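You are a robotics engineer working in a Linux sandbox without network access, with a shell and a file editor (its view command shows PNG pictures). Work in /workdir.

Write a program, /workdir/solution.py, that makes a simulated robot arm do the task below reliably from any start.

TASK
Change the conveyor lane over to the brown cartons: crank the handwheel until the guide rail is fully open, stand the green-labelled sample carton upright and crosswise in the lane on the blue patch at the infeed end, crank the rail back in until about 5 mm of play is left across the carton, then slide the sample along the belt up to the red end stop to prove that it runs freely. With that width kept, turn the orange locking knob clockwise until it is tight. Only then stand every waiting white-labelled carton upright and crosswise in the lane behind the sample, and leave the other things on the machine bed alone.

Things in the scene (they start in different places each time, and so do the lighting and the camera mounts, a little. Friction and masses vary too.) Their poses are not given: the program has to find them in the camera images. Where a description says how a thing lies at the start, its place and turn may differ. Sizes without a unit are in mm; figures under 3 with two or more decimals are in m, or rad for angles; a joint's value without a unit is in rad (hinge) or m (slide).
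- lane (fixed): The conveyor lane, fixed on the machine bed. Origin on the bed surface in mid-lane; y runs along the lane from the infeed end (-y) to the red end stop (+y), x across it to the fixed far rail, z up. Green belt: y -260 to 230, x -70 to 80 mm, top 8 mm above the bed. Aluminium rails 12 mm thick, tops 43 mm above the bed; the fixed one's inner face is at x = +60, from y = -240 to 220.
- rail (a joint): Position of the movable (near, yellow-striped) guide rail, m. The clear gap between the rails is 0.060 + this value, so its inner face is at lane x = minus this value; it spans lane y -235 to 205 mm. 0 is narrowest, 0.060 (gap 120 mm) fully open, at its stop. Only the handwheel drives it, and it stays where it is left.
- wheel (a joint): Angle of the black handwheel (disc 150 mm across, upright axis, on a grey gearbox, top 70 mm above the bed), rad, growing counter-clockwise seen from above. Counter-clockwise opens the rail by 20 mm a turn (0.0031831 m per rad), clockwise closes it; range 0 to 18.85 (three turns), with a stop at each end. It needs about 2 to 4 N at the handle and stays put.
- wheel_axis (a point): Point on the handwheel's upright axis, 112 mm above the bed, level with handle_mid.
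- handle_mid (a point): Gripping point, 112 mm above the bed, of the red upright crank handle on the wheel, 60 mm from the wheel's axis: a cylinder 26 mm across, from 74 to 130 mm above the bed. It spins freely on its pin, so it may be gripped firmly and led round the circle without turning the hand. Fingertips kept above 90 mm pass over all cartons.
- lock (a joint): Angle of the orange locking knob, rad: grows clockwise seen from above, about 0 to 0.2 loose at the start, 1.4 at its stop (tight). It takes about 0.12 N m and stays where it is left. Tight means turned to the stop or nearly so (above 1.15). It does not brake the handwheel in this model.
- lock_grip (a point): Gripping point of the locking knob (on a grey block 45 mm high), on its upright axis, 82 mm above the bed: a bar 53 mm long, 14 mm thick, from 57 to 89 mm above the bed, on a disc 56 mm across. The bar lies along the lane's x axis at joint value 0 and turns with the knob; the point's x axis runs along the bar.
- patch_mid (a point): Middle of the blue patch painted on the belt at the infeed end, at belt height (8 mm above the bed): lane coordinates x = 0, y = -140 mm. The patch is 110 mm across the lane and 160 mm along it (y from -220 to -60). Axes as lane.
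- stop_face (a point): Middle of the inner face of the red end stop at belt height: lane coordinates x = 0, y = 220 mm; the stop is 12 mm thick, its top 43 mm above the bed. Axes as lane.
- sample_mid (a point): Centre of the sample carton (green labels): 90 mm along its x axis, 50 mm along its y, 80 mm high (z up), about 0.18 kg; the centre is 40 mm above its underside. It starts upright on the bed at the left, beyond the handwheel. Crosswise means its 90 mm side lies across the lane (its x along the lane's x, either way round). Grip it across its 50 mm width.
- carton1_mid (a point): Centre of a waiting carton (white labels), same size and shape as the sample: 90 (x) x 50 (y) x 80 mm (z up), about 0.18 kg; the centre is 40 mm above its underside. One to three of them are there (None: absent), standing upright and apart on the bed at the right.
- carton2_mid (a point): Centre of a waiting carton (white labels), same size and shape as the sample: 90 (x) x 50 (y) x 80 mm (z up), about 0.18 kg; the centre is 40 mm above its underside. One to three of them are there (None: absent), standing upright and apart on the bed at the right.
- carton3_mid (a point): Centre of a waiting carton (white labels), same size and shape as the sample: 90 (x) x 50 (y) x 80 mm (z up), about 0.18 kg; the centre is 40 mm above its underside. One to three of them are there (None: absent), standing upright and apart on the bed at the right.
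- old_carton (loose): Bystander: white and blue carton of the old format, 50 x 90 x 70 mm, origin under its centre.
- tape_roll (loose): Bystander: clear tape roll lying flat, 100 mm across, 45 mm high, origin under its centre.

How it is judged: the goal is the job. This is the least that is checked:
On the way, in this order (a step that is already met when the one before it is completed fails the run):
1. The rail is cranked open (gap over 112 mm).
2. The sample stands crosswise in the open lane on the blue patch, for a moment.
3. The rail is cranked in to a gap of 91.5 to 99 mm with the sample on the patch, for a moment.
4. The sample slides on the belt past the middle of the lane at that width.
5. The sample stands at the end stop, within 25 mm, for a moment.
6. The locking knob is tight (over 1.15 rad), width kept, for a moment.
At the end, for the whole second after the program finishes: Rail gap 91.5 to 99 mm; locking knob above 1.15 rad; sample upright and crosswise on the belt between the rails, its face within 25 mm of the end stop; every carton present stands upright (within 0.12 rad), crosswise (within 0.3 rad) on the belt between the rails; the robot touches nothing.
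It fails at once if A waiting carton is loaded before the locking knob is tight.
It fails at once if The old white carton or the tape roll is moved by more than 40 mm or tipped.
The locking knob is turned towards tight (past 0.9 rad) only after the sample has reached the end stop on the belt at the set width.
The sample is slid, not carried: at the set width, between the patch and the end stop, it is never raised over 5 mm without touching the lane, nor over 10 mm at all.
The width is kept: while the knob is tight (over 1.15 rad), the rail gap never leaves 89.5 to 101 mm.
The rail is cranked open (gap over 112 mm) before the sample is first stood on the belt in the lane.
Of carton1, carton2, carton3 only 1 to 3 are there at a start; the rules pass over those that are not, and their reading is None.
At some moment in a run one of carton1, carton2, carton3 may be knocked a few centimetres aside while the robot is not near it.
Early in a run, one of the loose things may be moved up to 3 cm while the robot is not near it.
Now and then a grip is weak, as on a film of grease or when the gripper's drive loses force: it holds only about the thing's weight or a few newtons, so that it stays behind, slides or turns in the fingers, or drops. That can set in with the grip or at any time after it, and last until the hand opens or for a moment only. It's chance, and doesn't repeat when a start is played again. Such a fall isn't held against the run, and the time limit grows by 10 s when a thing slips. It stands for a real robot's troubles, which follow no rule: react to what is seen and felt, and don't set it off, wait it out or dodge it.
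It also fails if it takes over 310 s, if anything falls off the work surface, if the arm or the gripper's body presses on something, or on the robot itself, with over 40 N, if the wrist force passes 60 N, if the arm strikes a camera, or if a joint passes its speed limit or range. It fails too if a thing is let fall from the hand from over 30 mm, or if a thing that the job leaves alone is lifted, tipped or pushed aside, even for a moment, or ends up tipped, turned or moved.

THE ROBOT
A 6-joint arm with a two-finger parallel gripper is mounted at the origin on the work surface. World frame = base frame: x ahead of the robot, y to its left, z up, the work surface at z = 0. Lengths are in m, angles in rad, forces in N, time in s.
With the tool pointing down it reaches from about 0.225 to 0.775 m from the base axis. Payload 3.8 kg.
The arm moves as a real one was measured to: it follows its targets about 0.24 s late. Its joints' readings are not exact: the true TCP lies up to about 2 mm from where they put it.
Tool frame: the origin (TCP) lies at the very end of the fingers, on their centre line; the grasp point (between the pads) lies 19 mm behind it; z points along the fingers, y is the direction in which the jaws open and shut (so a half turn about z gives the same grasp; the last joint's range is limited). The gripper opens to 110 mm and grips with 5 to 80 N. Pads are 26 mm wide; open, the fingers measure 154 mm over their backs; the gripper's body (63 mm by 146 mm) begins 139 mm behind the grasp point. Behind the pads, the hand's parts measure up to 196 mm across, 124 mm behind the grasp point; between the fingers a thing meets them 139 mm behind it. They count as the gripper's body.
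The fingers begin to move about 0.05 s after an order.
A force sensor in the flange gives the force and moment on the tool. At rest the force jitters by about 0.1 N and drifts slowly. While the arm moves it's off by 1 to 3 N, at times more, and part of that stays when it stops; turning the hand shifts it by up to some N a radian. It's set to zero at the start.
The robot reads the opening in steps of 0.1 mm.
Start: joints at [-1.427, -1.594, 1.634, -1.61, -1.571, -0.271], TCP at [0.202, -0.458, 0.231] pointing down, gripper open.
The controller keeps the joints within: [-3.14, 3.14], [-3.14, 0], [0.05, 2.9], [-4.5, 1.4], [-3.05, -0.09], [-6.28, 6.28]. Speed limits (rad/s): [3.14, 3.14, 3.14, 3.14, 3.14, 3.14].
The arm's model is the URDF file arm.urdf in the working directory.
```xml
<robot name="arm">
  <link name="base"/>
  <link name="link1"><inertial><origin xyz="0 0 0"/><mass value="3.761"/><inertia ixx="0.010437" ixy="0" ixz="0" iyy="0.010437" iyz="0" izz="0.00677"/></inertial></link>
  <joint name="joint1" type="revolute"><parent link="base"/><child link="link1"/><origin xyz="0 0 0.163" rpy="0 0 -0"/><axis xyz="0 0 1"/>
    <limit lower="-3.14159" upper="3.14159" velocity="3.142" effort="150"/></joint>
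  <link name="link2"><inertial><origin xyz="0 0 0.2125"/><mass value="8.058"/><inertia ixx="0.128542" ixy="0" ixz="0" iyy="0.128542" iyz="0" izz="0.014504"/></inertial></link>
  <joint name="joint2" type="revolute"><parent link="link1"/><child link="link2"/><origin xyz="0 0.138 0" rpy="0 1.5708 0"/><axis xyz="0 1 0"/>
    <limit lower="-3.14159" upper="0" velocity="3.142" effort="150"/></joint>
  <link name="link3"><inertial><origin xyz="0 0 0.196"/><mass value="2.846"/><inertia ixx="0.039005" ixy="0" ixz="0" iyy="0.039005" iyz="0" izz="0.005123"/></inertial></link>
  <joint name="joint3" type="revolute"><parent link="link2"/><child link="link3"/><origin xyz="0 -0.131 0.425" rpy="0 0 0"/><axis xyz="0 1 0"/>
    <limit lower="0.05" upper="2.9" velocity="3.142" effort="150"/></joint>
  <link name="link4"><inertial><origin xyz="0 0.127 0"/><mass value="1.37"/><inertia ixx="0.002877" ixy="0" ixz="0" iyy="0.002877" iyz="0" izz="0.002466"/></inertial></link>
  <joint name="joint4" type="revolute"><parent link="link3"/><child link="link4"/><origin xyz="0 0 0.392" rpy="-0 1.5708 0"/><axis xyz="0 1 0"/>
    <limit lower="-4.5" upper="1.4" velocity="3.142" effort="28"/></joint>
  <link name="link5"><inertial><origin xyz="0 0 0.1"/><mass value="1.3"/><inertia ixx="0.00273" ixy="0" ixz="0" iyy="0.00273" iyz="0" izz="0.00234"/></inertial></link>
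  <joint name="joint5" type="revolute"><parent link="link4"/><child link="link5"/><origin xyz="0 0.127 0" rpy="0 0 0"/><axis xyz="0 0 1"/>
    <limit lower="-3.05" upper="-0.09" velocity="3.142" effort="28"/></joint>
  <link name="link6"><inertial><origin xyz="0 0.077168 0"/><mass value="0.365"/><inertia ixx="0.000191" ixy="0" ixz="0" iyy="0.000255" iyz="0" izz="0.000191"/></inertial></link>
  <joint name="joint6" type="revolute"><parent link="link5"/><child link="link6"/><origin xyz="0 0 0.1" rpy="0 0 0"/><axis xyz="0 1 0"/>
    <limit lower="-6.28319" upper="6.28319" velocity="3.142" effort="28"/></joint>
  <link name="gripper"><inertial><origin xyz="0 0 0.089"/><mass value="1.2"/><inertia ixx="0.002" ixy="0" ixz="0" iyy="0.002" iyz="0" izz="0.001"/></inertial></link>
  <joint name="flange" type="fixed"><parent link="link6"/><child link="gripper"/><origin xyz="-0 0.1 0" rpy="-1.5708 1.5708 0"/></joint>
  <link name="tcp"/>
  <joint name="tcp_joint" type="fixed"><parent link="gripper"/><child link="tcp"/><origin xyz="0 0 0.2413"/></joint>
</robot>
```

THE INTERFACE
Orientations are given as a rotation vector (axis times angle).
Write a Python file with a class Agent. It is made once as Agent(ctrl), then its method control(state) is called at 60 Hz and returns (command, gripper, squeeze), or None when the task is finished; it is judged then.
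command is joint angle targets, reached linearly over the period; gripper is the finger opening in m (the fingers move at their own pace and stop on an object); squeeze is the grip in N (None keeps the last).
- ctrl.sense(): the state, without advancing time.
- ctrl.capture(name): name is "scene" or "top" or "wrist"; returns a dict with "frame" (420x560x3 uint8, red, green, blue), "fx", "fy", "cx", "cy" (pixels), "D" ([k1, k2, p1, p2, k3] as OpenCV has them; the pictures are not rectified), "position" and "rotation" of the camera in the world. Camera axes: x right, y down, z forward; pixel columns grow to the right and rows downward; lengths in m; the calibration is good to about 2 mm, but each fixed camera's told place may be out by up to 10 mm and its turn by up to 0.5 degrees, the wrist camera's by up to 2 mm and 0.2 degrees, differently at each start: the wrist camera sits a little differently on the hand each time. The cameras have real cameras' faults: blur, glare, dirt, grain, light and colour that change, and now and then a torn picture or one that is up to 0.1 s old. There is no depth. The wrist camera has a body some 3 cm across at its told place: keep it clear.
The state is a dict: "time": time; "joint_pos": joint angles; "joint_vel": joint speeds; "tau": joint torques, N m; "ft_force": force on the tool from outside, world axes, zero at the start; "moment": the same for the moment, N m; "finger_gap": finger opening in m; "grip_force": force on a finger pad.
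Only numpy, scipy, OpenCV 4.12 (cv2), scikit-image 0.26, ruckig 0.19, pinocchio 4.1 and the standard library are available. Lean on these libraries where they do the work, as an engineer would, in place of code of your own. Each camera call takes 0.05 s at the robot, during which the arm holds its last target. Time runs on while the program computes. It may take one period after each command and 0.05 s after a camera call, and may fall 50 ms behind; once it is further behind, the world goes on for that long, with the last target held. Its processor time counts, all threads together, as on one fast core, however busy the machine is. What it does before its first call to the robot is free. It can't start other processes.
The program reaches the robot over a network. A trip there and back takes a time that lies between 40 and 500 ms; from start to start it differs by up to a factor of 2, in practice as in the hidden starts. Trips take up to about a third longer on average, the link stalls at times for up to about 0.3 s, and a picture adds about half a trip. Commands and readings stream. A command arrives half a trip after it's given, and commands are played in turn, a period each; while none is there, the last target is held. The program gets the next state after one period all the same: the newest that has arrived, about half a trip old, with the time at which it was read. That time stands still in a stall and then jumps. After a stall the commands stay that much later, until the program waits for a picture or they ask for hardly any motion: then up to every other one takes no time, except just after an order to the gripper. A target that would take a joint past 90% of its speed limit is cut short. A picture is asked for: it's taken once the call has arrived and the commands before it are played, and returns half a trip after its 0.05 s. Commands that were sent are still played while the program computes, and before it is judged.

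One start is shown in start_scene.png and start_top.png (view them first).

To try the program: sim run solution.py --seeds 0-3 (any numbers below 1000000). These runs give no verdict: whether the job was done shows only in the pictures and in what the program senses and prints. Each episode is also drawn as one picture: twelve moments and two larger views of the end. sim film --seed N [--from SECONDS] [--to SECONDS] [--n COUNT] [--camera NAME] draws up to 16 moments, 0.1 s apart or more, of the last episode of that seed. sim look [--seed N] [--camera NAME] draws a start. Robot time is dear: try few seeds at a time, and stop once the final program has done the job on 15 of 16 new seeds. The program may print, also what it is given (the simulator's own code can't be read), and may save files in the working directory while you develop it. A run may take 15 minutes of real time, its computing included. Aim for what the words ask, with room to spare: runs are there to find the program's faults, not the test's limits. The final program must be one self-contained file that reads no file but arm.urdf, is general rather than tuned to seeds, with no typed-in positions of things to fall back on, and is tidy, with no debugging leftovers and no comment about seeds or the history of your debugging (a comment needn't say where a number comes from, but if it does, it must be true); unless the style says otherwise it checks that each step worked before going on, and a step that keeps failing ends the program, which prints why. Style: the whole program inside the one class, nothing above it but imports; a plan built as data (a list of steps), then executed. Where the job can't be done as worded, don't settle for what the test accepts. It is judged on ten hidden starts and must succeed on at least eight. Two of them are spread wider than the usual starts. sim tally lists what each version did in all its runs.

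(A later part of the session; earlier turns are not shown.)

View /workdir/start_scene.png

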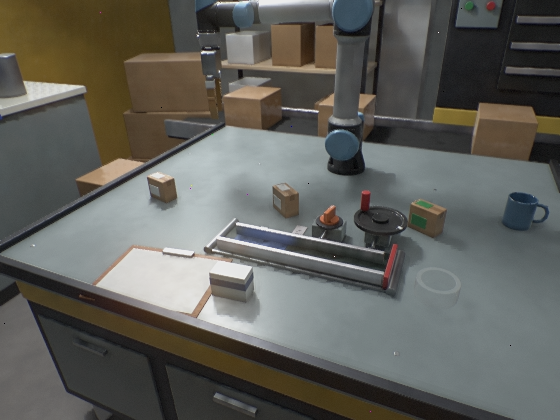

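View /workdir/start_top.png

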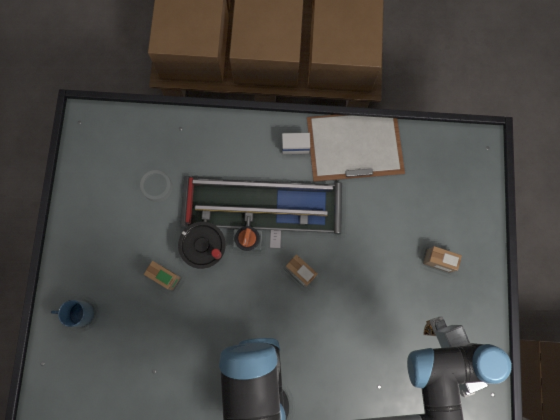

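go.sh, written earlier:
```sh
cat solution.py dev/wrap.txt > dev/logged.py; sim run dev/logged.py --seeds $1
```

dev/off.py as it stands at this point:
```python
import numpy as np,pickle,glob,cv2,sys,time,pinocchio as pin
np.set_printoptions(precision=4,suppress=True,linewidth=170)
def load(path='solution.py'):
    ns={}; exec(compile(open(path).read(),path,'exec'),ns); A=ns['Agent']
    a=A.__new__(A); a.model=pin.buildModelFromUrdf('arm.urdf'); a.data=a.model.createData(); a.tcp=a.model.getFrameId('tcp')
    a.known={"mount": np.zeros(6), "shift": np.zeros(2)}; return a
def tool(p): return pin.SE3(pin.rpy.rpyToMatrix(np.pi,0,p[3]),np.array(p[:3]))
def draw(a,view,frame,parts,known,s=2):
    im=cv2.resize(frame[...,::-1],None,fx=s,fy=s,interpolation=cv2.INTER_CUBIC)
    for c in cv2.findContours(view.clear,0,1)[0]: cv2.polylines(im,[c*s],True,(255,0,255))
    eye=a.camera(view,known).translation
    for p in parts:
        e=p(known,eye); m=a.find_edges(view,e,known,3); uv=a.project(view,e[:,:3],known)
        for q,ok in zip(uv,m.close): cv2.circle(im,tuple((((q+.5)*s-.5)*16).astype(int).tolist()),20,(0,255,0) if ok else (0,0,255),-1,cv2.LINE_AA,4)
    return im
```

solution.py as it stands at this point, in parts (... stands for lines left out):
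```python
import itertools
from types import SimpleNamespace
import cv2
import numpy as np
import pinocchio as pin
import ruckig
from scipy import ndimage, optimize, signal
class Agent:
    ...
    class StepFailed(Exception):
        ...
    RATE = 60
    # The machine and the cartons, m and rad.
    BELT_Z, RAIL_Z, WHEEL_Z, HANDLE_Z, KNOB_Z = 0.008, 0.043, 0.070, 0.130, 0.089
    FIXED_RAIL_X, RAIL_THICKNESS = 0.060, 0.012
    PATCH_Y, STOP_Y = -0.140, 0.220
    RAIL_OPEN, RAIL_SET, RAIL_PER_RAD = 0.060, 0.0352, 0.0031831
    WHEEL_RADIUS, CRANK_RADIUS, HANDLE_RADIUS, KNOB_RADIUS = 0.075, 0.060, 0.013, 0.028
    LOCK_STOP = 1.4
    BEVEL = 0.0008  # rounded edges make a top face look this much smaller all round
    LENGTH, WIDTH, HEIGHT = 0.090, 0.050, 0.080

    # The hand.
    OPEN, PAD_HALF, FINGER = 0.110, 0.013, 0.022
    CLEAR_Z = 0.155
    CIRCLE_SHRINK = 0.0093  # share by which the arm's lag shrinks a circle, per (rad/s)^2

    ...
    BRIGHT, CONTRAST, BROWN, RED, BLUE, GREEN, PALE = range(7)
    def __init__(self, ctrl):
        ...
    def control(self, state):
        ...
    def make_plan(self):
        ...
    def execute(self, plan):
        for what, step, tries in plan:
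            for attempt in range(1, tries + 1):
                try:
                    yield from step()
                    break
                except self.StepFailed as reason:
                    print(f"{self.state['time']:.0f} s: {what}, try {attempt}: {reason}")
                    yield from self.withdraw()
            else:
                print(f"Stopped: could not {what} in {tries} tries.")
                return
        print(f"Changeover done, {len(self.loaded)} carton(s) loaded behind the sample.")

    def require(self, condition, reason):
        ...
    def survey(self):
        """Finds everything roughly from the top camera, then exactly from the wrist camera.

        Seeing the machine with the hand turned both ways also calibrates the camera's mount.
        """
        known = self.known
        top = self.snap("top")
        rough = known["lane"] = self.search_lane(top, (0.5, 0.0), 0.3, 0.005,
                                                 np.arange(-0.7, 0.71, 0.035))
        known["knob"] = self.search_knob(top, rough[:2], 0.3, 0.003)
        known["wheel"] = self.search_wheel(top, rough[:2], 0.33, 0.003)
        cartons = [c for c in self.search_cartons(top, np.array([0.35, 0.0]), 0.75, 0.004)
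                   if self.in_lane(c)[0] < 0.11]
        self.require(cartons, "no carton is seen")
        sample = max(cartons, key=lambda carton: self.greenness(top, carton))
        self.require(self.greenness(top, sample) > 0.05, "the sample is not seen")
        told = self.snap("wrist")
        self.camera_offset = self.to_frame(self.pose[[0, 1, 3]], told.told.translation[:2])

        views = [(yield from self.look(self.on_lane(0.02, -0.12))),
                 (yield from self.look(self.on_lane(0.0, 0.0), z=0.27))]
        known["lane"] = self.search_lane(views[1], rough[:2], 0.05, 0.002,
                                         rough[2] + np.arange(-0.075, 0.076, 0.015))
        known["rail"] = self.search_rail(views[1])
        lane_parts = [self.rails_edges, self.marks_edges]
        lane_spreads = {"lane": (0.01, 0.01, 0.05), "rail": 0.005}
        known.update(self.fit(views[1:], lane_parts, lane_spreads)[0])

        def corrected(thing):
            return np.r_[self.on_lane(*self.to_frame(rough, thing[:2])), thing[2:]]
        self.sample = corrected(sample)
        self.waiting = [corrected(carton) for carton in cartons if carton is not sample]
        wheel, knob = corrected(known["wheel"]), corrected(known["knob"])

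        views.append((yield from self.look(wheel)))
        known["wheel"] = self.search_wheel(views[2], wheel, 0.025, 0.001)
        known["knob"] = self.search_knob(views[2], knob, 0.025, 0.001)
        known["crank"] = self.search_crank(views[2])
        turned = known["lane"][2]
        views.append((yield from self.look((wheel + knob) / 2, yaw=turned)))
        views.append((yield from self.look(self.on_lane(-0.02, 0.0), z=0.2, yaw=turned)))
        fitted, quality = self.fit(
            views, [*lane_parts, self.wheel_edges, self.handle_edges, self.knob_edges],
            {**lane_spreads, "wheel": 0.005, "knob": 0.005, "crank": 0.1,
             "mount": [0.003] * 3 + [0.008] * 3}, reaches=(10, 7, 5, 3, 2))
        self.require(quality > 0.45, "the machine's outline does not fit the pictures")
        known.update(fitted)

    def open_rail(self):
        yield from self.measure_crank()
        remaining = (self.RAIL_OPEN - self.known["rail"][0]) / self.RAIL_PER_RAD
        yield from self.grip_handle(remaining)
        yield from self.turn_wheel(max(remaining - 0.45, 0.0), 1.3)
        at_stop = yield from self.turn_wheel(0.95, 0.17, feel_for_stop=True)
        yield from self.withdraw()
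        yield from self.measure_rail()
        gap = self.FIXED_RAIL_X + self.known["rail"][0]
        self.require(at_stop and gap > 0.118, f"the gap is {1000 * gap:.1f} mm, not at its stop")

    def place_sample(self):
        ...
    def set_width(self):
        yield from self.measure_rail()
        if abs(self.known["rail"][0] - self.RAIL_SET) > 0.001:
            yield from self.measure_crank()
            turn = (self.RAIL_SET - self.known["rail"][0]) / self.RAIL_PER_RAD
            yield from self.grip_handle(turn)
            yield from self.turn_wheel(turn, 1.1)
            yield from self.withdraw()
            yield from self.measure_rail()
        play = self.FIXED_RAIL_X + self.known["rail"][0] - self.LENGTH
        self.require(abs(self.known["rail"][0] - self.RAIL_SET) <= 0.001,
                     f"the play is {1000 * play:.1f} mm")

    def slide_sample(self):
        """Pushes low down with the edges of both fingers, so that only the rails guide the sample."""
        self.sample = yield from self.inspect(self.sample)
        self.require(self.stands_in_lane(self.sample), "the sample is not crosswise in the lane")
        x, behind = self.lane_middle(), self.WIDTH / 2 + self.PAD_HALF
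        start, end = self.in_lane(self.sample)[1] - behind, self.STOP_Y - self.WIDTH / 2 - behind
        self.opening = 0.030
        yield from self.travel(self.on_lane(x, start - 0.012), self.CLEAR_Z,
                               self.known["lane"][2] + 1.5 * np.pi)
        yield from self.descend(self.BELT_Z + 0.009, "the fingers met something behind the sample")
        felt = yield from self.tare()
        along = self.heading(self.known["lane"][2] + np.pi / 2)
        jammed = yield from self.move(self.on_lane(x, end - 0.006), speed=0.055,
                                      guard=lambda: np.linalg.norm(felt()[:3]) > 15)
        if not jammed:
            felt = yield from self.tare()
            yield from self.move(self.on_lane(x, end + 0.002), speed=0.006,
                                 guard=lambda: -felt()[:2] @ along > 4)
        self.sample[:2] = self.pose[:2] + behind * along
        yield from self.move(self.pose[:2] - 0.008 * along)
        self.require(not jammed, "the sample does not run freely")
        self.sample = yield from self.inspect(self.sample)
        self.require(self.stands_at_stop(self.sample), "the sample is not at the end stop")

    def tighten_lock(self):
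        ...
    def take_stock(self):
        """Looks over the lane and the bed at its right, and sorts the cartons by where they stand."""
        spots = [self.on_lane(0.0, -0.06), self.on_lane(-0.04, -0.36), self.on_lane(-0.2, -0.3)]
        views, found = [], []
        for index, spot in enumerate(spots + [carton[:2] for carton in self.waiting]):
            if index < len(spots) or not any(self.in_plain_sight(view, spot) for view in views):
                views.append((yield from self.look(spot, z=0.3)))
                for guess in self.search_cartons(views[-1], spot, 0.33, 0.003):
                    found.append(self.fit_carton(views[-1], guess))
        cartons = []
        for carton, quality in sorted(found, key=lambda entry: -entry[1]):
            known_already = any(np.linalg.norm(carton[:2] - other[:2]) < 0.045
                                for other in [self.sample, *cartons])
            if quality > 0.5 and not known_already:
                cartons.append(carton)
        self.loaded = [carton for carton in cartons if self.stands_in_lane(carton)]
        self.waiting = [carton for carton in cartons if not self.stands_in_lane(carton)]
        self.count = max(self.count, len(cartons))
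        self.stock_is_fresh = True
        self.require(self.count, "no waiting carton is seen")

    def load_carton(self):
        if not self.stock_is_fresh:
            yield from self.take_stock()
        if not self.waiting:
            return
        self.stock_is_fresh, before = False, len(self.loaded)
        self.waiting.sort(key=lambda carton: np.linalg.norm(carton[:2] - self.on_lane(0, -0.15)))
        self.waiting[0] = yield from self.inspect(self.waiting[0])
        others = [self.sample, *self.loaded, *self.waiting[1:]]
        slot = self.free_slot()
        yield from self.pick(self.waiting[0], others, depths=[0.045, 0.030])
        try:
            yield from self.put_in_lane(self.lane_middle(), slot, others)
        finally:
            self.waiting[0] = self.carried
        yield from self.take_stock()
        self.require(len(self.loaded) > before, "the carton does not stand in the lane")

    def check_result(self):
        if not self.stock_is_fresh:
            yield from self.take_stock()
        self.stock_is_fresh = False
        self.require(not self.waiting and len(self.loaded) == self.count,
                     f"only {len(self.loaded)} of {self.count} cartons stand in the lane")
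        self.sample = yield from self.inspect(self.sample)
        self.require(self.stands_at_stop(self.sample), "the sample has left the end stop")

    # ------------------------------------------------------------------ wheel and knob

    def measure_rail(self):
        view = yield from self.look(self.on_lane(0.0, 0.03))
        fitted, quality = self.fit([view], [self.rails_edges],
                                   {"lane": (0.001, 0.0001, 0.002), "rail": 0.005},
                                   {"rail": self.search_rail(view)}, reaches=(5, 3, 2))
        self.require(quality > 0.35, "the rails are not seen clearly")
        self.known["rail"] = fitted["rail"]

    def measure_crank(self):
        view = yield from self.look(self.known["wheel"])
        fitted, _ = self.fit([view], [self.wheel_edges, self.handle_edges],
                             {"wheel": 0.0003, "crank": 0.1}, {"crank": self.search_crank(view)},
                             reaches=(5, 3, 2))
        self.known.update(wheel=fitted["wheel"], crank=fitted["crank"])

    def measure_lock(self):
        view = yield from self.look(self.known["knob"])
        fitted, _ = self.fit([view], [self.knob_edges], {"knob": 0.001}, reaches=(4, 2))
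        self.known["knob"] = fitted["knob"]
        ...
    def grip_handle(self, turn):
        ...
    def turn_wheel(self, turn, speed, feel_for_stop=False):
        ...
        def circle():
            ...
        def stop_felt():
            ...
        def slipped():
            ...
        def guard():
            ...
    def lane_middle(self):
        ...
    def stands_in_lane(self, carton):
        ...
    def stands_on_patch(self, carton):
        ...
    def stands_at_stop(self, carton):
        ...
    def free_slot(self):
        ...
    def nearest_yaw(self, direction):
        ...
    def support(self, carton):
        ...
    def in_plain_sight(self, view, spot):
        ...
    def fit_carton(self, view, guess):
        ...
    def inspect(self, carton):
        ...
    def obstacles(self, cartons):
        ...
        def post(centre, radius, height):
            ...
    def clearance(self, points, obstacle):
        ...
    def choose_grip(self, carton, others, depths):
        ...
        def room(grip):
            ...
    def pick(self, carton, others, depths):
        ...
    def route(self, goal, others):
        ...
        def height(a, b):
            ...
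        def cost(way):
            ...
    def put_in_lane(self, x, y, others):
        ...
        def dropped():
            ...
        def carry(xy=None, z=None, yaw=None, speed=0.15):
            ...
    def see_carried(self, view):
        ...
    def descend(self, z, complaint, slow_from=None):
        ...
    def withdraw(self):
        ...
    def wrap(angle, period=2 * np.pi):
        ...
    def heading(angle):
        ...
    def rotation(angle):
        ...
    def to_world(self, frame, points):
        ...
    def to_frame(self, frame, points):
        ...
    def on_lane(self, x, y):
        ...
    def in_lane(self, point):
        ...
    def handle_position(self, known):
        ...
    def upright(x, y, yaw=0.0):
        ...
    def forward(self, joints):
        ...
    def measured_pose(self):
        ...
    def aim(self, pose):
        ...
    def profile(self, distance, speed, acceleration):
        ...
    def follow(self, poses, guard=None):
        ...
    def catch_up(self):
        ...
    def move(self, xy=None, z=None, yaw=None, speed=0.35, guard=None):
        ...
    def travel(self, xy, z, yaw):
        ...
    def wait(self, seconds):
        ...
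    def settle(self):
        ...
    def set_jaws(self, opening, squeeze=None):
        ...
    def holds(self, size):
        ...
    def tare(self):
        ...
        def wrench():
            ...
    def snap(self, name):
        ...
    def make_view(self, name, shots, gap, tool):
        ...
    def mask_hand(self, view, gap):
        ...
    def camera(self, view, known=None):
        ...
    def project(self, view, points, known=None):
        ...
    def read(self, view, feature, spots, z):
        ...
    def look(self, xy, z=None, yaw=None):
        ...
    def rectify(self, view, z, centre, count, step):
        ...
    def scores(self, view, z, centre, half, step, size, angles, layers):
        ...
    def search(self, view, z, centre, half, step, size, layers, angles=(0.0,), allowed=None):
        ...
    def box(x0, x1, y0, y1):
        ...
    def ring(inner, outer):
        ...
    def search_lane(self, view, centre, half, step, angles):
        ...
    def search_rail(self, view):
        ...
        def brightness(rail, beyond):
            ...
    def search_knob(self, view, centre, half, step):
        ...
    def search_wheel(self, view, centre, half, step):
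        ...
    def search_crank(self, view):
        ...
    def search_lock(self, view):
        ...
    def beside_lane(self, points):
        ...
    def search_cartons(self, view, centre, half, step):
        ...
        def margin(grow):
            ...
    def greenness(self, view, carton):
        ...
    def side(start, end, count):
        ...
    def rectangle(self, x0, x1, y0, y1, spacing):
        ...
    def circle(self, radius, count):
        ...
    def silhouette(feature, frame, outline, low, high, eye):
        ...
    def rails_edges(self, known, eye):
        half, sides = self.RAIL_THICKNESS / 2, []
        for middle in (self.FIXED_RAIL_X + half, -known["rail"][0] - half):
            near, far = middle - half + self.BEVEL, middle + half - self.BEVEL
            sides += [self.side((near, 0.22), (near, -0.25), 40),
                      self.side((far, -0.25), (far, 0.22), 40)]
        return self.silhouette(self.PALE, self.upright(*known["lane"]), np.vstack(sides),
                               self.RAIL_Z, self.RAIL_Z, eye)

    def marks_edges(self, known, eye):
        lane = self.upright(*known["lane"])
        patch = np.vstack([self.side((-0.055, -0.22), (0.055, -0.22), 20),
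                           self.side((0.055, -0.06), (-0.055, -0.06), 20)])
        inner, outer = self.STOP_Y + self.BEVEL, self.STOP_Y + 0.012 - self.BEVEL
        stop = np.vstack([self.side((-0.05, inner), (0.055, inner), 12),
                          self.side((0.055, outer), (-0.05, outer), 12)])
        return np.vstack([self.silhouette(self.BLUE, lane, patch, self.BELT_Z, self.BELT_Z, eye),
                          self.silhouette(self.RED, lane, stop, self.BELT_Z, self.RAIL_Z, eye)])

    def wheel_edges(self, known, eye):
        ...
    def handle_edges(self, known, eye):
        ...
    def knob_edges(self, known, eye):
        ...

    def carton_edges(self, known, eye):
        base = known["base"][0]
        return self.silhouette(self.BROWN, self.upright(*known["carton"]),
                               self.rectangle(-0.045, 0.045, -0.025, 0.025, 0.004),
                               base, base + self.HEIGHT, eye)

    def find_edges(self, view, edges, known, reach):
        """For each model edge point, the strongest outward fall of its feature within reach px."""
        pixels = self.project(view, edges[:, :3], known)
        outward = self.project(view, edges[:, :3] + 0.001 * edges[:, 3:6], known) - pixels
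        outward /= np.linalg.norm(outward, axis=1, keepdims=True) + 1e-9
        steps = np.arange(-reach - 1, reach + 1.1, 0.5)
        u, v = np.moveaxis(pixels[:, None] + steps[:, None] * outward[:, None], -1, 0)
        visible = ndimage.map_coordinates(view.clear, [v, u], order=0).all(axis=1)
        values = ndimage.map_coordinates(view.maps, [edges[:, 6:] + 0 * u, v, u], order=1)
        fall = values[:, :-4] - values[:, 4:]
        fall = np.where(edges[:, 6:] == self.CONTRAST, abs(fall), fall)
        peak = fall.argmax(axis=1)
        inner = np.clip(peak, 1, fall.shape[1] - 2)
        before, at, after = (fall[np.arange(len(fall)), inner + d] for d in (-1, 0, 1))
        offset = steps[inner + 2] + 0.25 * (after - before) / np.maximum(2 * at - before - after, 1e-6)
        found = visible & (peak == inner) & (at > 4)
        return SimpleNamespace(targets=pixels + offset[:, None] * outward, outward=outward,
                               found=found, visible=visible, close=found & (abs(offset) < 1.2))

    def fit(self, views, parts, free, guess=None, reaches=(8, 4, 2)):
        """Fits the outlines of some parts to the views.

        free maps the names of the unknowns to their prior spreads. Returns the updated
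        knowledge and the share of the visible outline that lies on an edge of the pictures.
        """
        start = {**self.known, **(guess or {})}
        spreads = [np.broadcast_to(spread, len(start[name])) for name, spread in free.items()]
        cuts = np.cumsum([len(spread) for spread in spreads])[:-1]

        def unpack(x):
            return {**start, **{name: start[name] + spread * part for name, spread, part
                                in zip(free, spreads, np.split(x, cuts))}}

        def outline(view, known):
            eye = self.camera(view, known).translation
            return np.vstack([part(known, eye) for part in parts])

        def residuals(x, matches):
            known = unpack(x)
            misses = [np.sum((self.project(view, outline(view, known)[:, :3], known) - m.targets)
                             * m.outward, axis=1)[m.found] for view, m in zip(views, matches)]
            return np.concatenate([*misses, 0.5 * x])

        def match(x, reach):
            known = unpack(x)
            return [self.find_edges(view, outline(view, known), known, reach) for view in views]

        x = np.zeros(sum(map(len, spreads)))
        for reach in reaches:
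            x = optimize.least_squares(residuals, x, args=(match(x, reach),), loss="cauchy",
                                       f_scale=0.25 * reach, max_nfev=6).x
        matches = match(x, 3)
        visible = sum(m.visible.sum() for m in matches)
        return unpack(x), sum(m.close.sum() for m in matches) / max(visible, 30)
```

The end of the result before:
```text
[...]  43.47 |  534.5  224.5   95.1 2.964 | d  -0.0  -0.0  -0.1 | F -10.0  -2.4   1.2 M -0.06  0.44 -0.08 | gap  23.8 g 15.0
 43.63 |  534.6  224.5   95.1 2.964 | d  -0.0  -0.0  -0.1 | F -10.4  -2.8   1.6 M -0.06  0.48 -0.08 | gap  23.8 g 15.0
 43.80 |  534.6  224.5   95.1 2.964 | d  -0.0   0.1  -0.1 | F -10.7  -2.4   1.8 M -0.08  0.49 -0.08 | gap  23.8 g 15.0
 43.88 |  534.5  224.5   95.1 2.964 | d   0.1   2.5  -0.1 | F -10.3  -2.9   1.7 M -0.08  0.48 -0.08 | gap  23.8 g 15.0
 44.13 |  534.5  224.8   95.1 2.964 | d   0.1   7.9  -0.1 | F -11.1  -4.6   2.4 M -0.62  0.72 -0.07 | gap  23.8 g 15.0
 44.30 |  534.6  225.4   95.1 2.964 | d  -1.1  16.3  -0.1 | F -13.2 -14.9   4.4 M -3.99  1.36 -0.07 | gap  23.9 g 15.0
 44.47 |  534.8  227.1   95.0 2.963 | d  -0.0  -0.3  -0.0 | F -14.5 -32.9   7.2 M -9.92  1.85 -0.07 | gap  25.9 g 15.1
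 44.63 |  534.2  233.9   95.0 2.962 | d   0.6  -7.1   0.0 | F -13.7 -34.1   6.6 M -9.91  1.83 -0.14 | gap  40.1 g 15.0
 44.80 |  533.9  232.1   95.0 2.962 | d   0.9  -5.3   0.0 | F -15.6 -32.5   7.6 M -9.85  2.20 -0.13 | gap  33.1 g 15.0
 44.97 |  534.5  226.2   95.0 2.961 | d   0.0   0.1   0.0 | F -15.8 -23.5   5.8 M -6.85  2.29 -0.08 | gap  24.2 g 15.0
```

```bash
cd /workdir; cat >> dev/off.py <<'E'
def rec(a,i):
    import os
    v,l,e=pickle.load(open(f'data/r_{i}.pkl','rb'))
    class L:
        def __getitem__(s,k):
            x=v[k]; return a.make_view(x['name'],[x['shot']]*3,x['gap'],tool(x['pose']))
    return v,L()
def grid(ims,n):
    ims=list(ims)
    while len(ims)%n: ims.append(ims[0]*0)
    return np.vstack([np.hstack(ims[i:i+n]) for i in range(0,len(ims),n)])
E
cat > dev/t3.py <<'E'
from off import *
a=load(); v,V=rec(a,sys.argv[1]); a.known=K=dict(v[7]['known'])
P=[a.rails_edges,a.marks_edges,a.wheel_edges,a.handle_edges,a.knob_edges]
cv2.imwrite('m.png',grid([draw(a,V[i],v[i]['shot']['frame'],P,K)[:620] for i in range(2,7)],2))
E
python dev/t3.py 214530937
```

View /workdir/m.png

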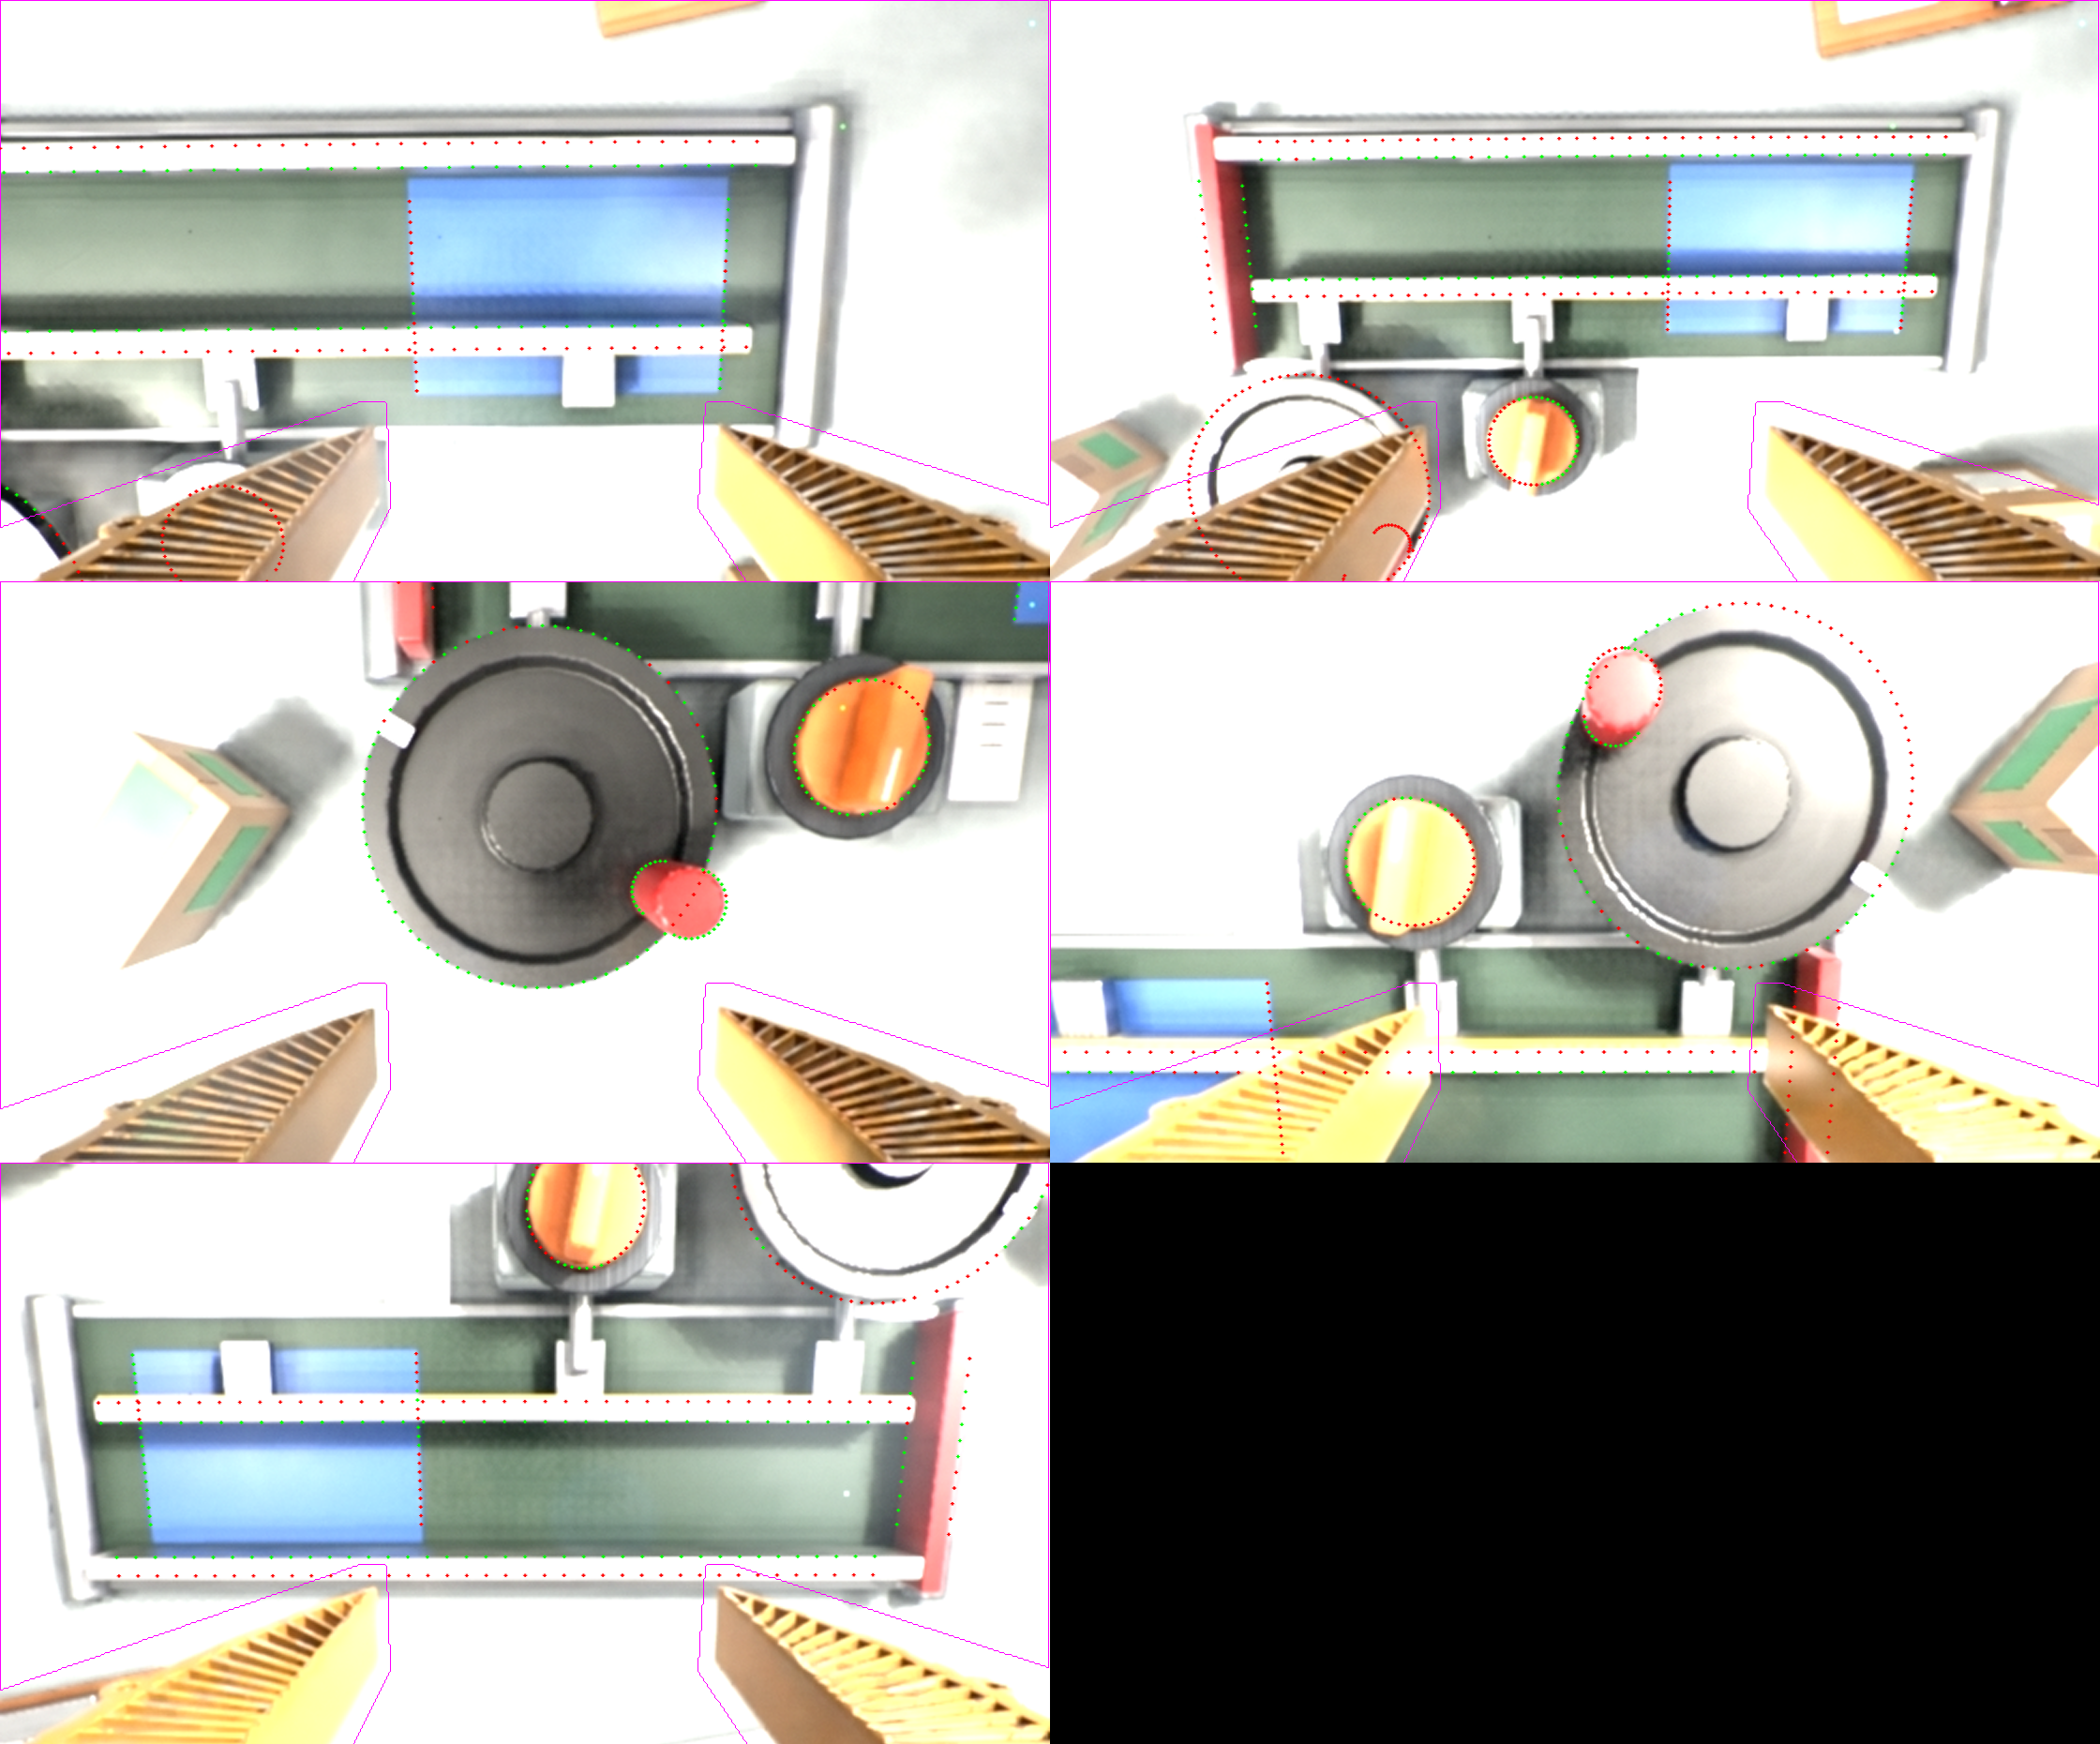

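```bash
cd /workdir; cat > dev/ed.py <<'E'
class Ed:
    def __init__(s,p='solution.py'): s.p=p; s.s=open(p).read()
    def r(s,a,b,n=1):
        assert s.s.count(a)>=1, a
        assert n is None or s.s.count(a)==n, (s.s.count(a),a)
        s.s=s.s.replace(a,b)
    def fn(s,name,new):
        a=s.s.index('    def %s('%name)
        import re
        m=re.search(r'\n\n    (def |@|# ---)',s.s[a:]); b=a+m.start()+1 if m else len(s.s)
        s.s=s.s[:a]+new.lstrip('\n')+s.s[b+(0 if new else 1):]
    def save(s): open(s.p,'w').write(s.s)
E
cat > dev/e1.py <<'E'
from ed import *
e=Ed()
e.fn('fit','''
    def fit(self, views, parts, free, guess=None, reaches=(8, 4, 2)):
        """Fits the outlines of some parts to the views.

        free maps the names of the unknowns to their prior spreads. The glow, by which exposure
        and rounded edges make each feature look larger or smaller, is always fitted along.
        Returns the updated knowledge and the share of the visible outline that lies on an edge.
        """
        start, free = {**self.known, "glow": np.zeros(7), **(guess or {})}, {**free, "glow": 0.0005}
        spreads = [np.broadcast_to(spread, len(start[name])) for name, spread in free.items()]
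        cuts = np.cumsum([len(spread) for spread in spreads])[:-1]

        def unpack(x):
            return {**start, **{name: start[name] + spread * part for name, spread, part
                                in zip(free, spreads, np.split(x, cuts))}}

        def residuals(x, matches, scale):
            known = unpack(x)
            misses = np.concatenate([
                np.sum((self.project(view, self.outline(view, parts, known)[:, :3], known)
                        - m.targets) * m.outward, axis=1)[m.found]
                for view, m in zip(views, matches)])
            return np.r_[np.sign(misses) * scale * np.sqrt(np.log1p((misses / scale) ** 2)), x]

        def match(x, reach):
            known = unpack(x)
            return [self.find_edges(view, self.outline(view, parts, known), known, reach)
                    for view in views]

        x = np.zeros(sum(map(len, spreads)))
        for reach in reaches:
            x = optimize.least_squares(residuals, x, args=(match(x, reach), 0.3 * reach),
                                       max_nfev=6, ftol=1e-3).x
        matches = match(x, 3)
        visible = sum(m.visible.sum() for m in matches)
        return unpack(x), sum(m.close.sum() for m in matches) / max(visible, 30)
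''')
e.r('''    def find_edges(''','''    def outline(self, view, parts, known):
        eye = self.camera(view, known).translation
        edges = np.vstack([part(known, eye) for part in parts])
        edges[:, :3] += edges[:, 3:6] * known["glow"][edges[:, 6:].astype(int)]
        return edges

    def find_edges(''')
e.r("    BEVEL = 0.0008  # rounded edges make a top face look this much smaller all round\n","")
e.r("middle - half + self.BEVEL, middle + half - self.BEVEL","middle - half, middle + half")
e.r("self.STOP_Y + self.BEVEL, self.STOP_Y + 0.012 - self.BEVEL","self.STOP_Y, self.STOP_Y + 0.012")
e.r(" - self.BEVEL","",2)
e.r('''                    yield from step()
''','''                    yield from step(again=attempt > 1)
''')
for n in 'survey place_sample slide_sample tighten_lock take_stock'.split(): e.r('def %s(self):'%n,'def %s(self, again):'%n)
e.r('def take_stock(self, again)','def take_stock(self, again=False)')
e.fn('open_rail','''
    def open_rail(self, again):
        if again:
            yield from self.measure_rail()
        remaining = (self.RAIL_OPEN - self.known["rail"][0]) / self.RAIL_PER_RAD
        yield from self.grip_handle(remaining)
        yield from self.turn_wheel(max(remaining - 0.15, 0.0), 1.3)
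        yield from self.turn_wheel(0.3, 0.12, feel_for_stop=True)
        yield from self.withdraw()
        yield from self.measure_rail()
        gap = self.FIXED_RAIL_X + self.known["rail"][0]
        self.require(gap > 0.1195, f"the gap is only {1000 * gap:.1f} mm")
''')
e.fn('set_width','''
    def set_width(self, again):
        if again:
            yield from self.measure_rail()
        turn = (self.RAIL_SET - self.known["rail"][0]) / self.RAIL_PER_RAD
        yield from self.grip_handle(turn)
        yield from self.turn_wheel(turn, 1.1)
        yield from self.withdraw()
        yield from self.measure_rail()
        play = self.FIXED_RAIL_X + self.known["rail"][0] - self.LENGTH
        self.require(abs(self.known["rail"][0] - self.RAIL_SET) <= 0.0007,
                     f"the play is {1000 * play:.1f} mm")
''')
e.fn('measure_crank','''
    def read_crank_as_dial(self):
        """Sharpens the rail's position as seen: the handle points along the lane's x every 20 mm."""
        known = self.known
        seen = known["rail"] / self.RAIL_PER_RAD
        correction = self.wrap(known["crank"] - known["lane"][2] - seen) * self.RAIL_PER_RAD
        self.require(abs(correction[0]) < 0.004, "the rail and the crank do not agree")
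        known["rail"] = known["rail"] + correction
''')
e.fn('measure_rail','''
    def measure_rail(self):
        """Measures the handle's angle and the rail's position."""
        view = yield from self.look(self.known["wheel"])
        fitted, _ = self.fit([view], [self.wheel_edges, self.handle_edges],
                             {"wheel": 0.0003, "crank": 0.1}, {"crank": self.search_crank(view)},
                             reaches=(5, 3, 2))
        self.known.update(wheel=fitted["wheel"], crank=fitted["crank"])
        view = yield from self.look(self.on_lane(0.0, 0.06))
        fitted, _ = self.fit([view], [self.rails_edges], {"lane": (0.001, 0.001, 0.002), "rail": 0.005},
                             {"rail": self.search_rail(view)}, reaches=(5, 3, 2))
        self.known["rail"] = fitted["rail"]
        self.read_crank_as_dial()
''')
e.r('''        known.update(fitted)
''','''        known.update(fitted)
        self.read_crank_as_dial()
''')
e.r('''        self.stock_is_fresh = True
''','')
e.r('''    def load_carton(self):
        if not self.stock_is_fresh:''','''    def load_carton(self, again):
        if again:''')
e.r("self.stock_is_fresh, before = False, len(self.loaded)","before = len(self.loaded)")
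e.r('''    def check_result(self):
        if not self.stock_is_fresh:
            yield from self.take_stock()
        self.stock_is_fresh = False
''','''    def check_result(self, again):
        if again:
            yield from self.take_stock()
''')
e.r("end - 0.006), speed=0.055","end - 0.003), speed=0.055"); e.r("end + 0.002), speed=0.006","end + 0.003), speed=0.0025")
e.save()
w=Ed('dev/wrap.txt'); w.r("def g():","def g(**k):"); w.r("yield from f()","yield from f(**k)"); w.r("for n in free]","for n in free],'glow',(r[0]['glow']*1e3).round(1)"); w.save()
o=Ed('dev/off.py'); o.r("e=p(known,eye);","e=a.outline(view,[p],known);"); o.save()
E
python dev/e1.py; cat > dev/t3.py <<'E'
from off import *
a=load(); v,V=rec(a,sys.argv[1]); a.known=K=dict(v[6]['known']); K['mount']=np.zeros(6)
P=[a.rails_edges,a.marks_edges,a.wheel_edges,a.handle_edges,a.knob_edges]
t=time.time()
k,q=a.fit([V[i] for i in range(2,7)],P,{"lane": (0.01, 0.01, 0.05), "rail": 0.005, "wheel": 0.005, "knob": 0.005, "crank": 0.1,"mount": [0.003] * 3 + [0.008] * 3}, reaches=(10, 7, 5, 3, 2)); print(k,q,time.time()-t)
a.known=k; print(a.in_lane(k['wheel']),a.in_lane(k['knob']),a.wrap(k['crank']-k['lane'][2]-k['rail']/a.RAIL_PER_RAD)*3.18)
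cv2.imwrite('m.png',grid([draw(a,V[i],v[i]['shot']['frame'],P,k)[:620] for i in range(2,7)],2))
E
python dev/t3.py 214530937;  bash dev/go.sh 1
```

```text
{'mount': array([-0.0005, -0.0002,  0.0024,  0.0025,  0.0027, -0.0051]), 'lane': array([ 0.6086,  0.0492, -0.0574]), 'knob': array([0.4954, 0.0867]), 'wheel': array([0.475 , 0.2275]), 'rail': array([0.0133]), 'crank': array([-2.1684]), 'glow': array([-0.    , -0.0009,  0.001 , -0.0011,  0.0012,  0.    ,  0.0007])} 0.7658862876254181 2.392958641052246
[-0.1436  0.1704] [-0.1151  0.031 ] [-0.0138]
seed 1: ran (246.81 s, 7.02 s of it while the program computed)
  peaks (forces smoothed over 0.04 s; joint_speed as a share of its limit): {'wrist_N': 17.14, 'joint_speed': 0.72}
  printed:
    id 214673433
    Changeover done, 3 carton(s) loaded behind the sample.
seed 1 drawn, picture: /workdir/pics/film_7_1.png
1 run
```

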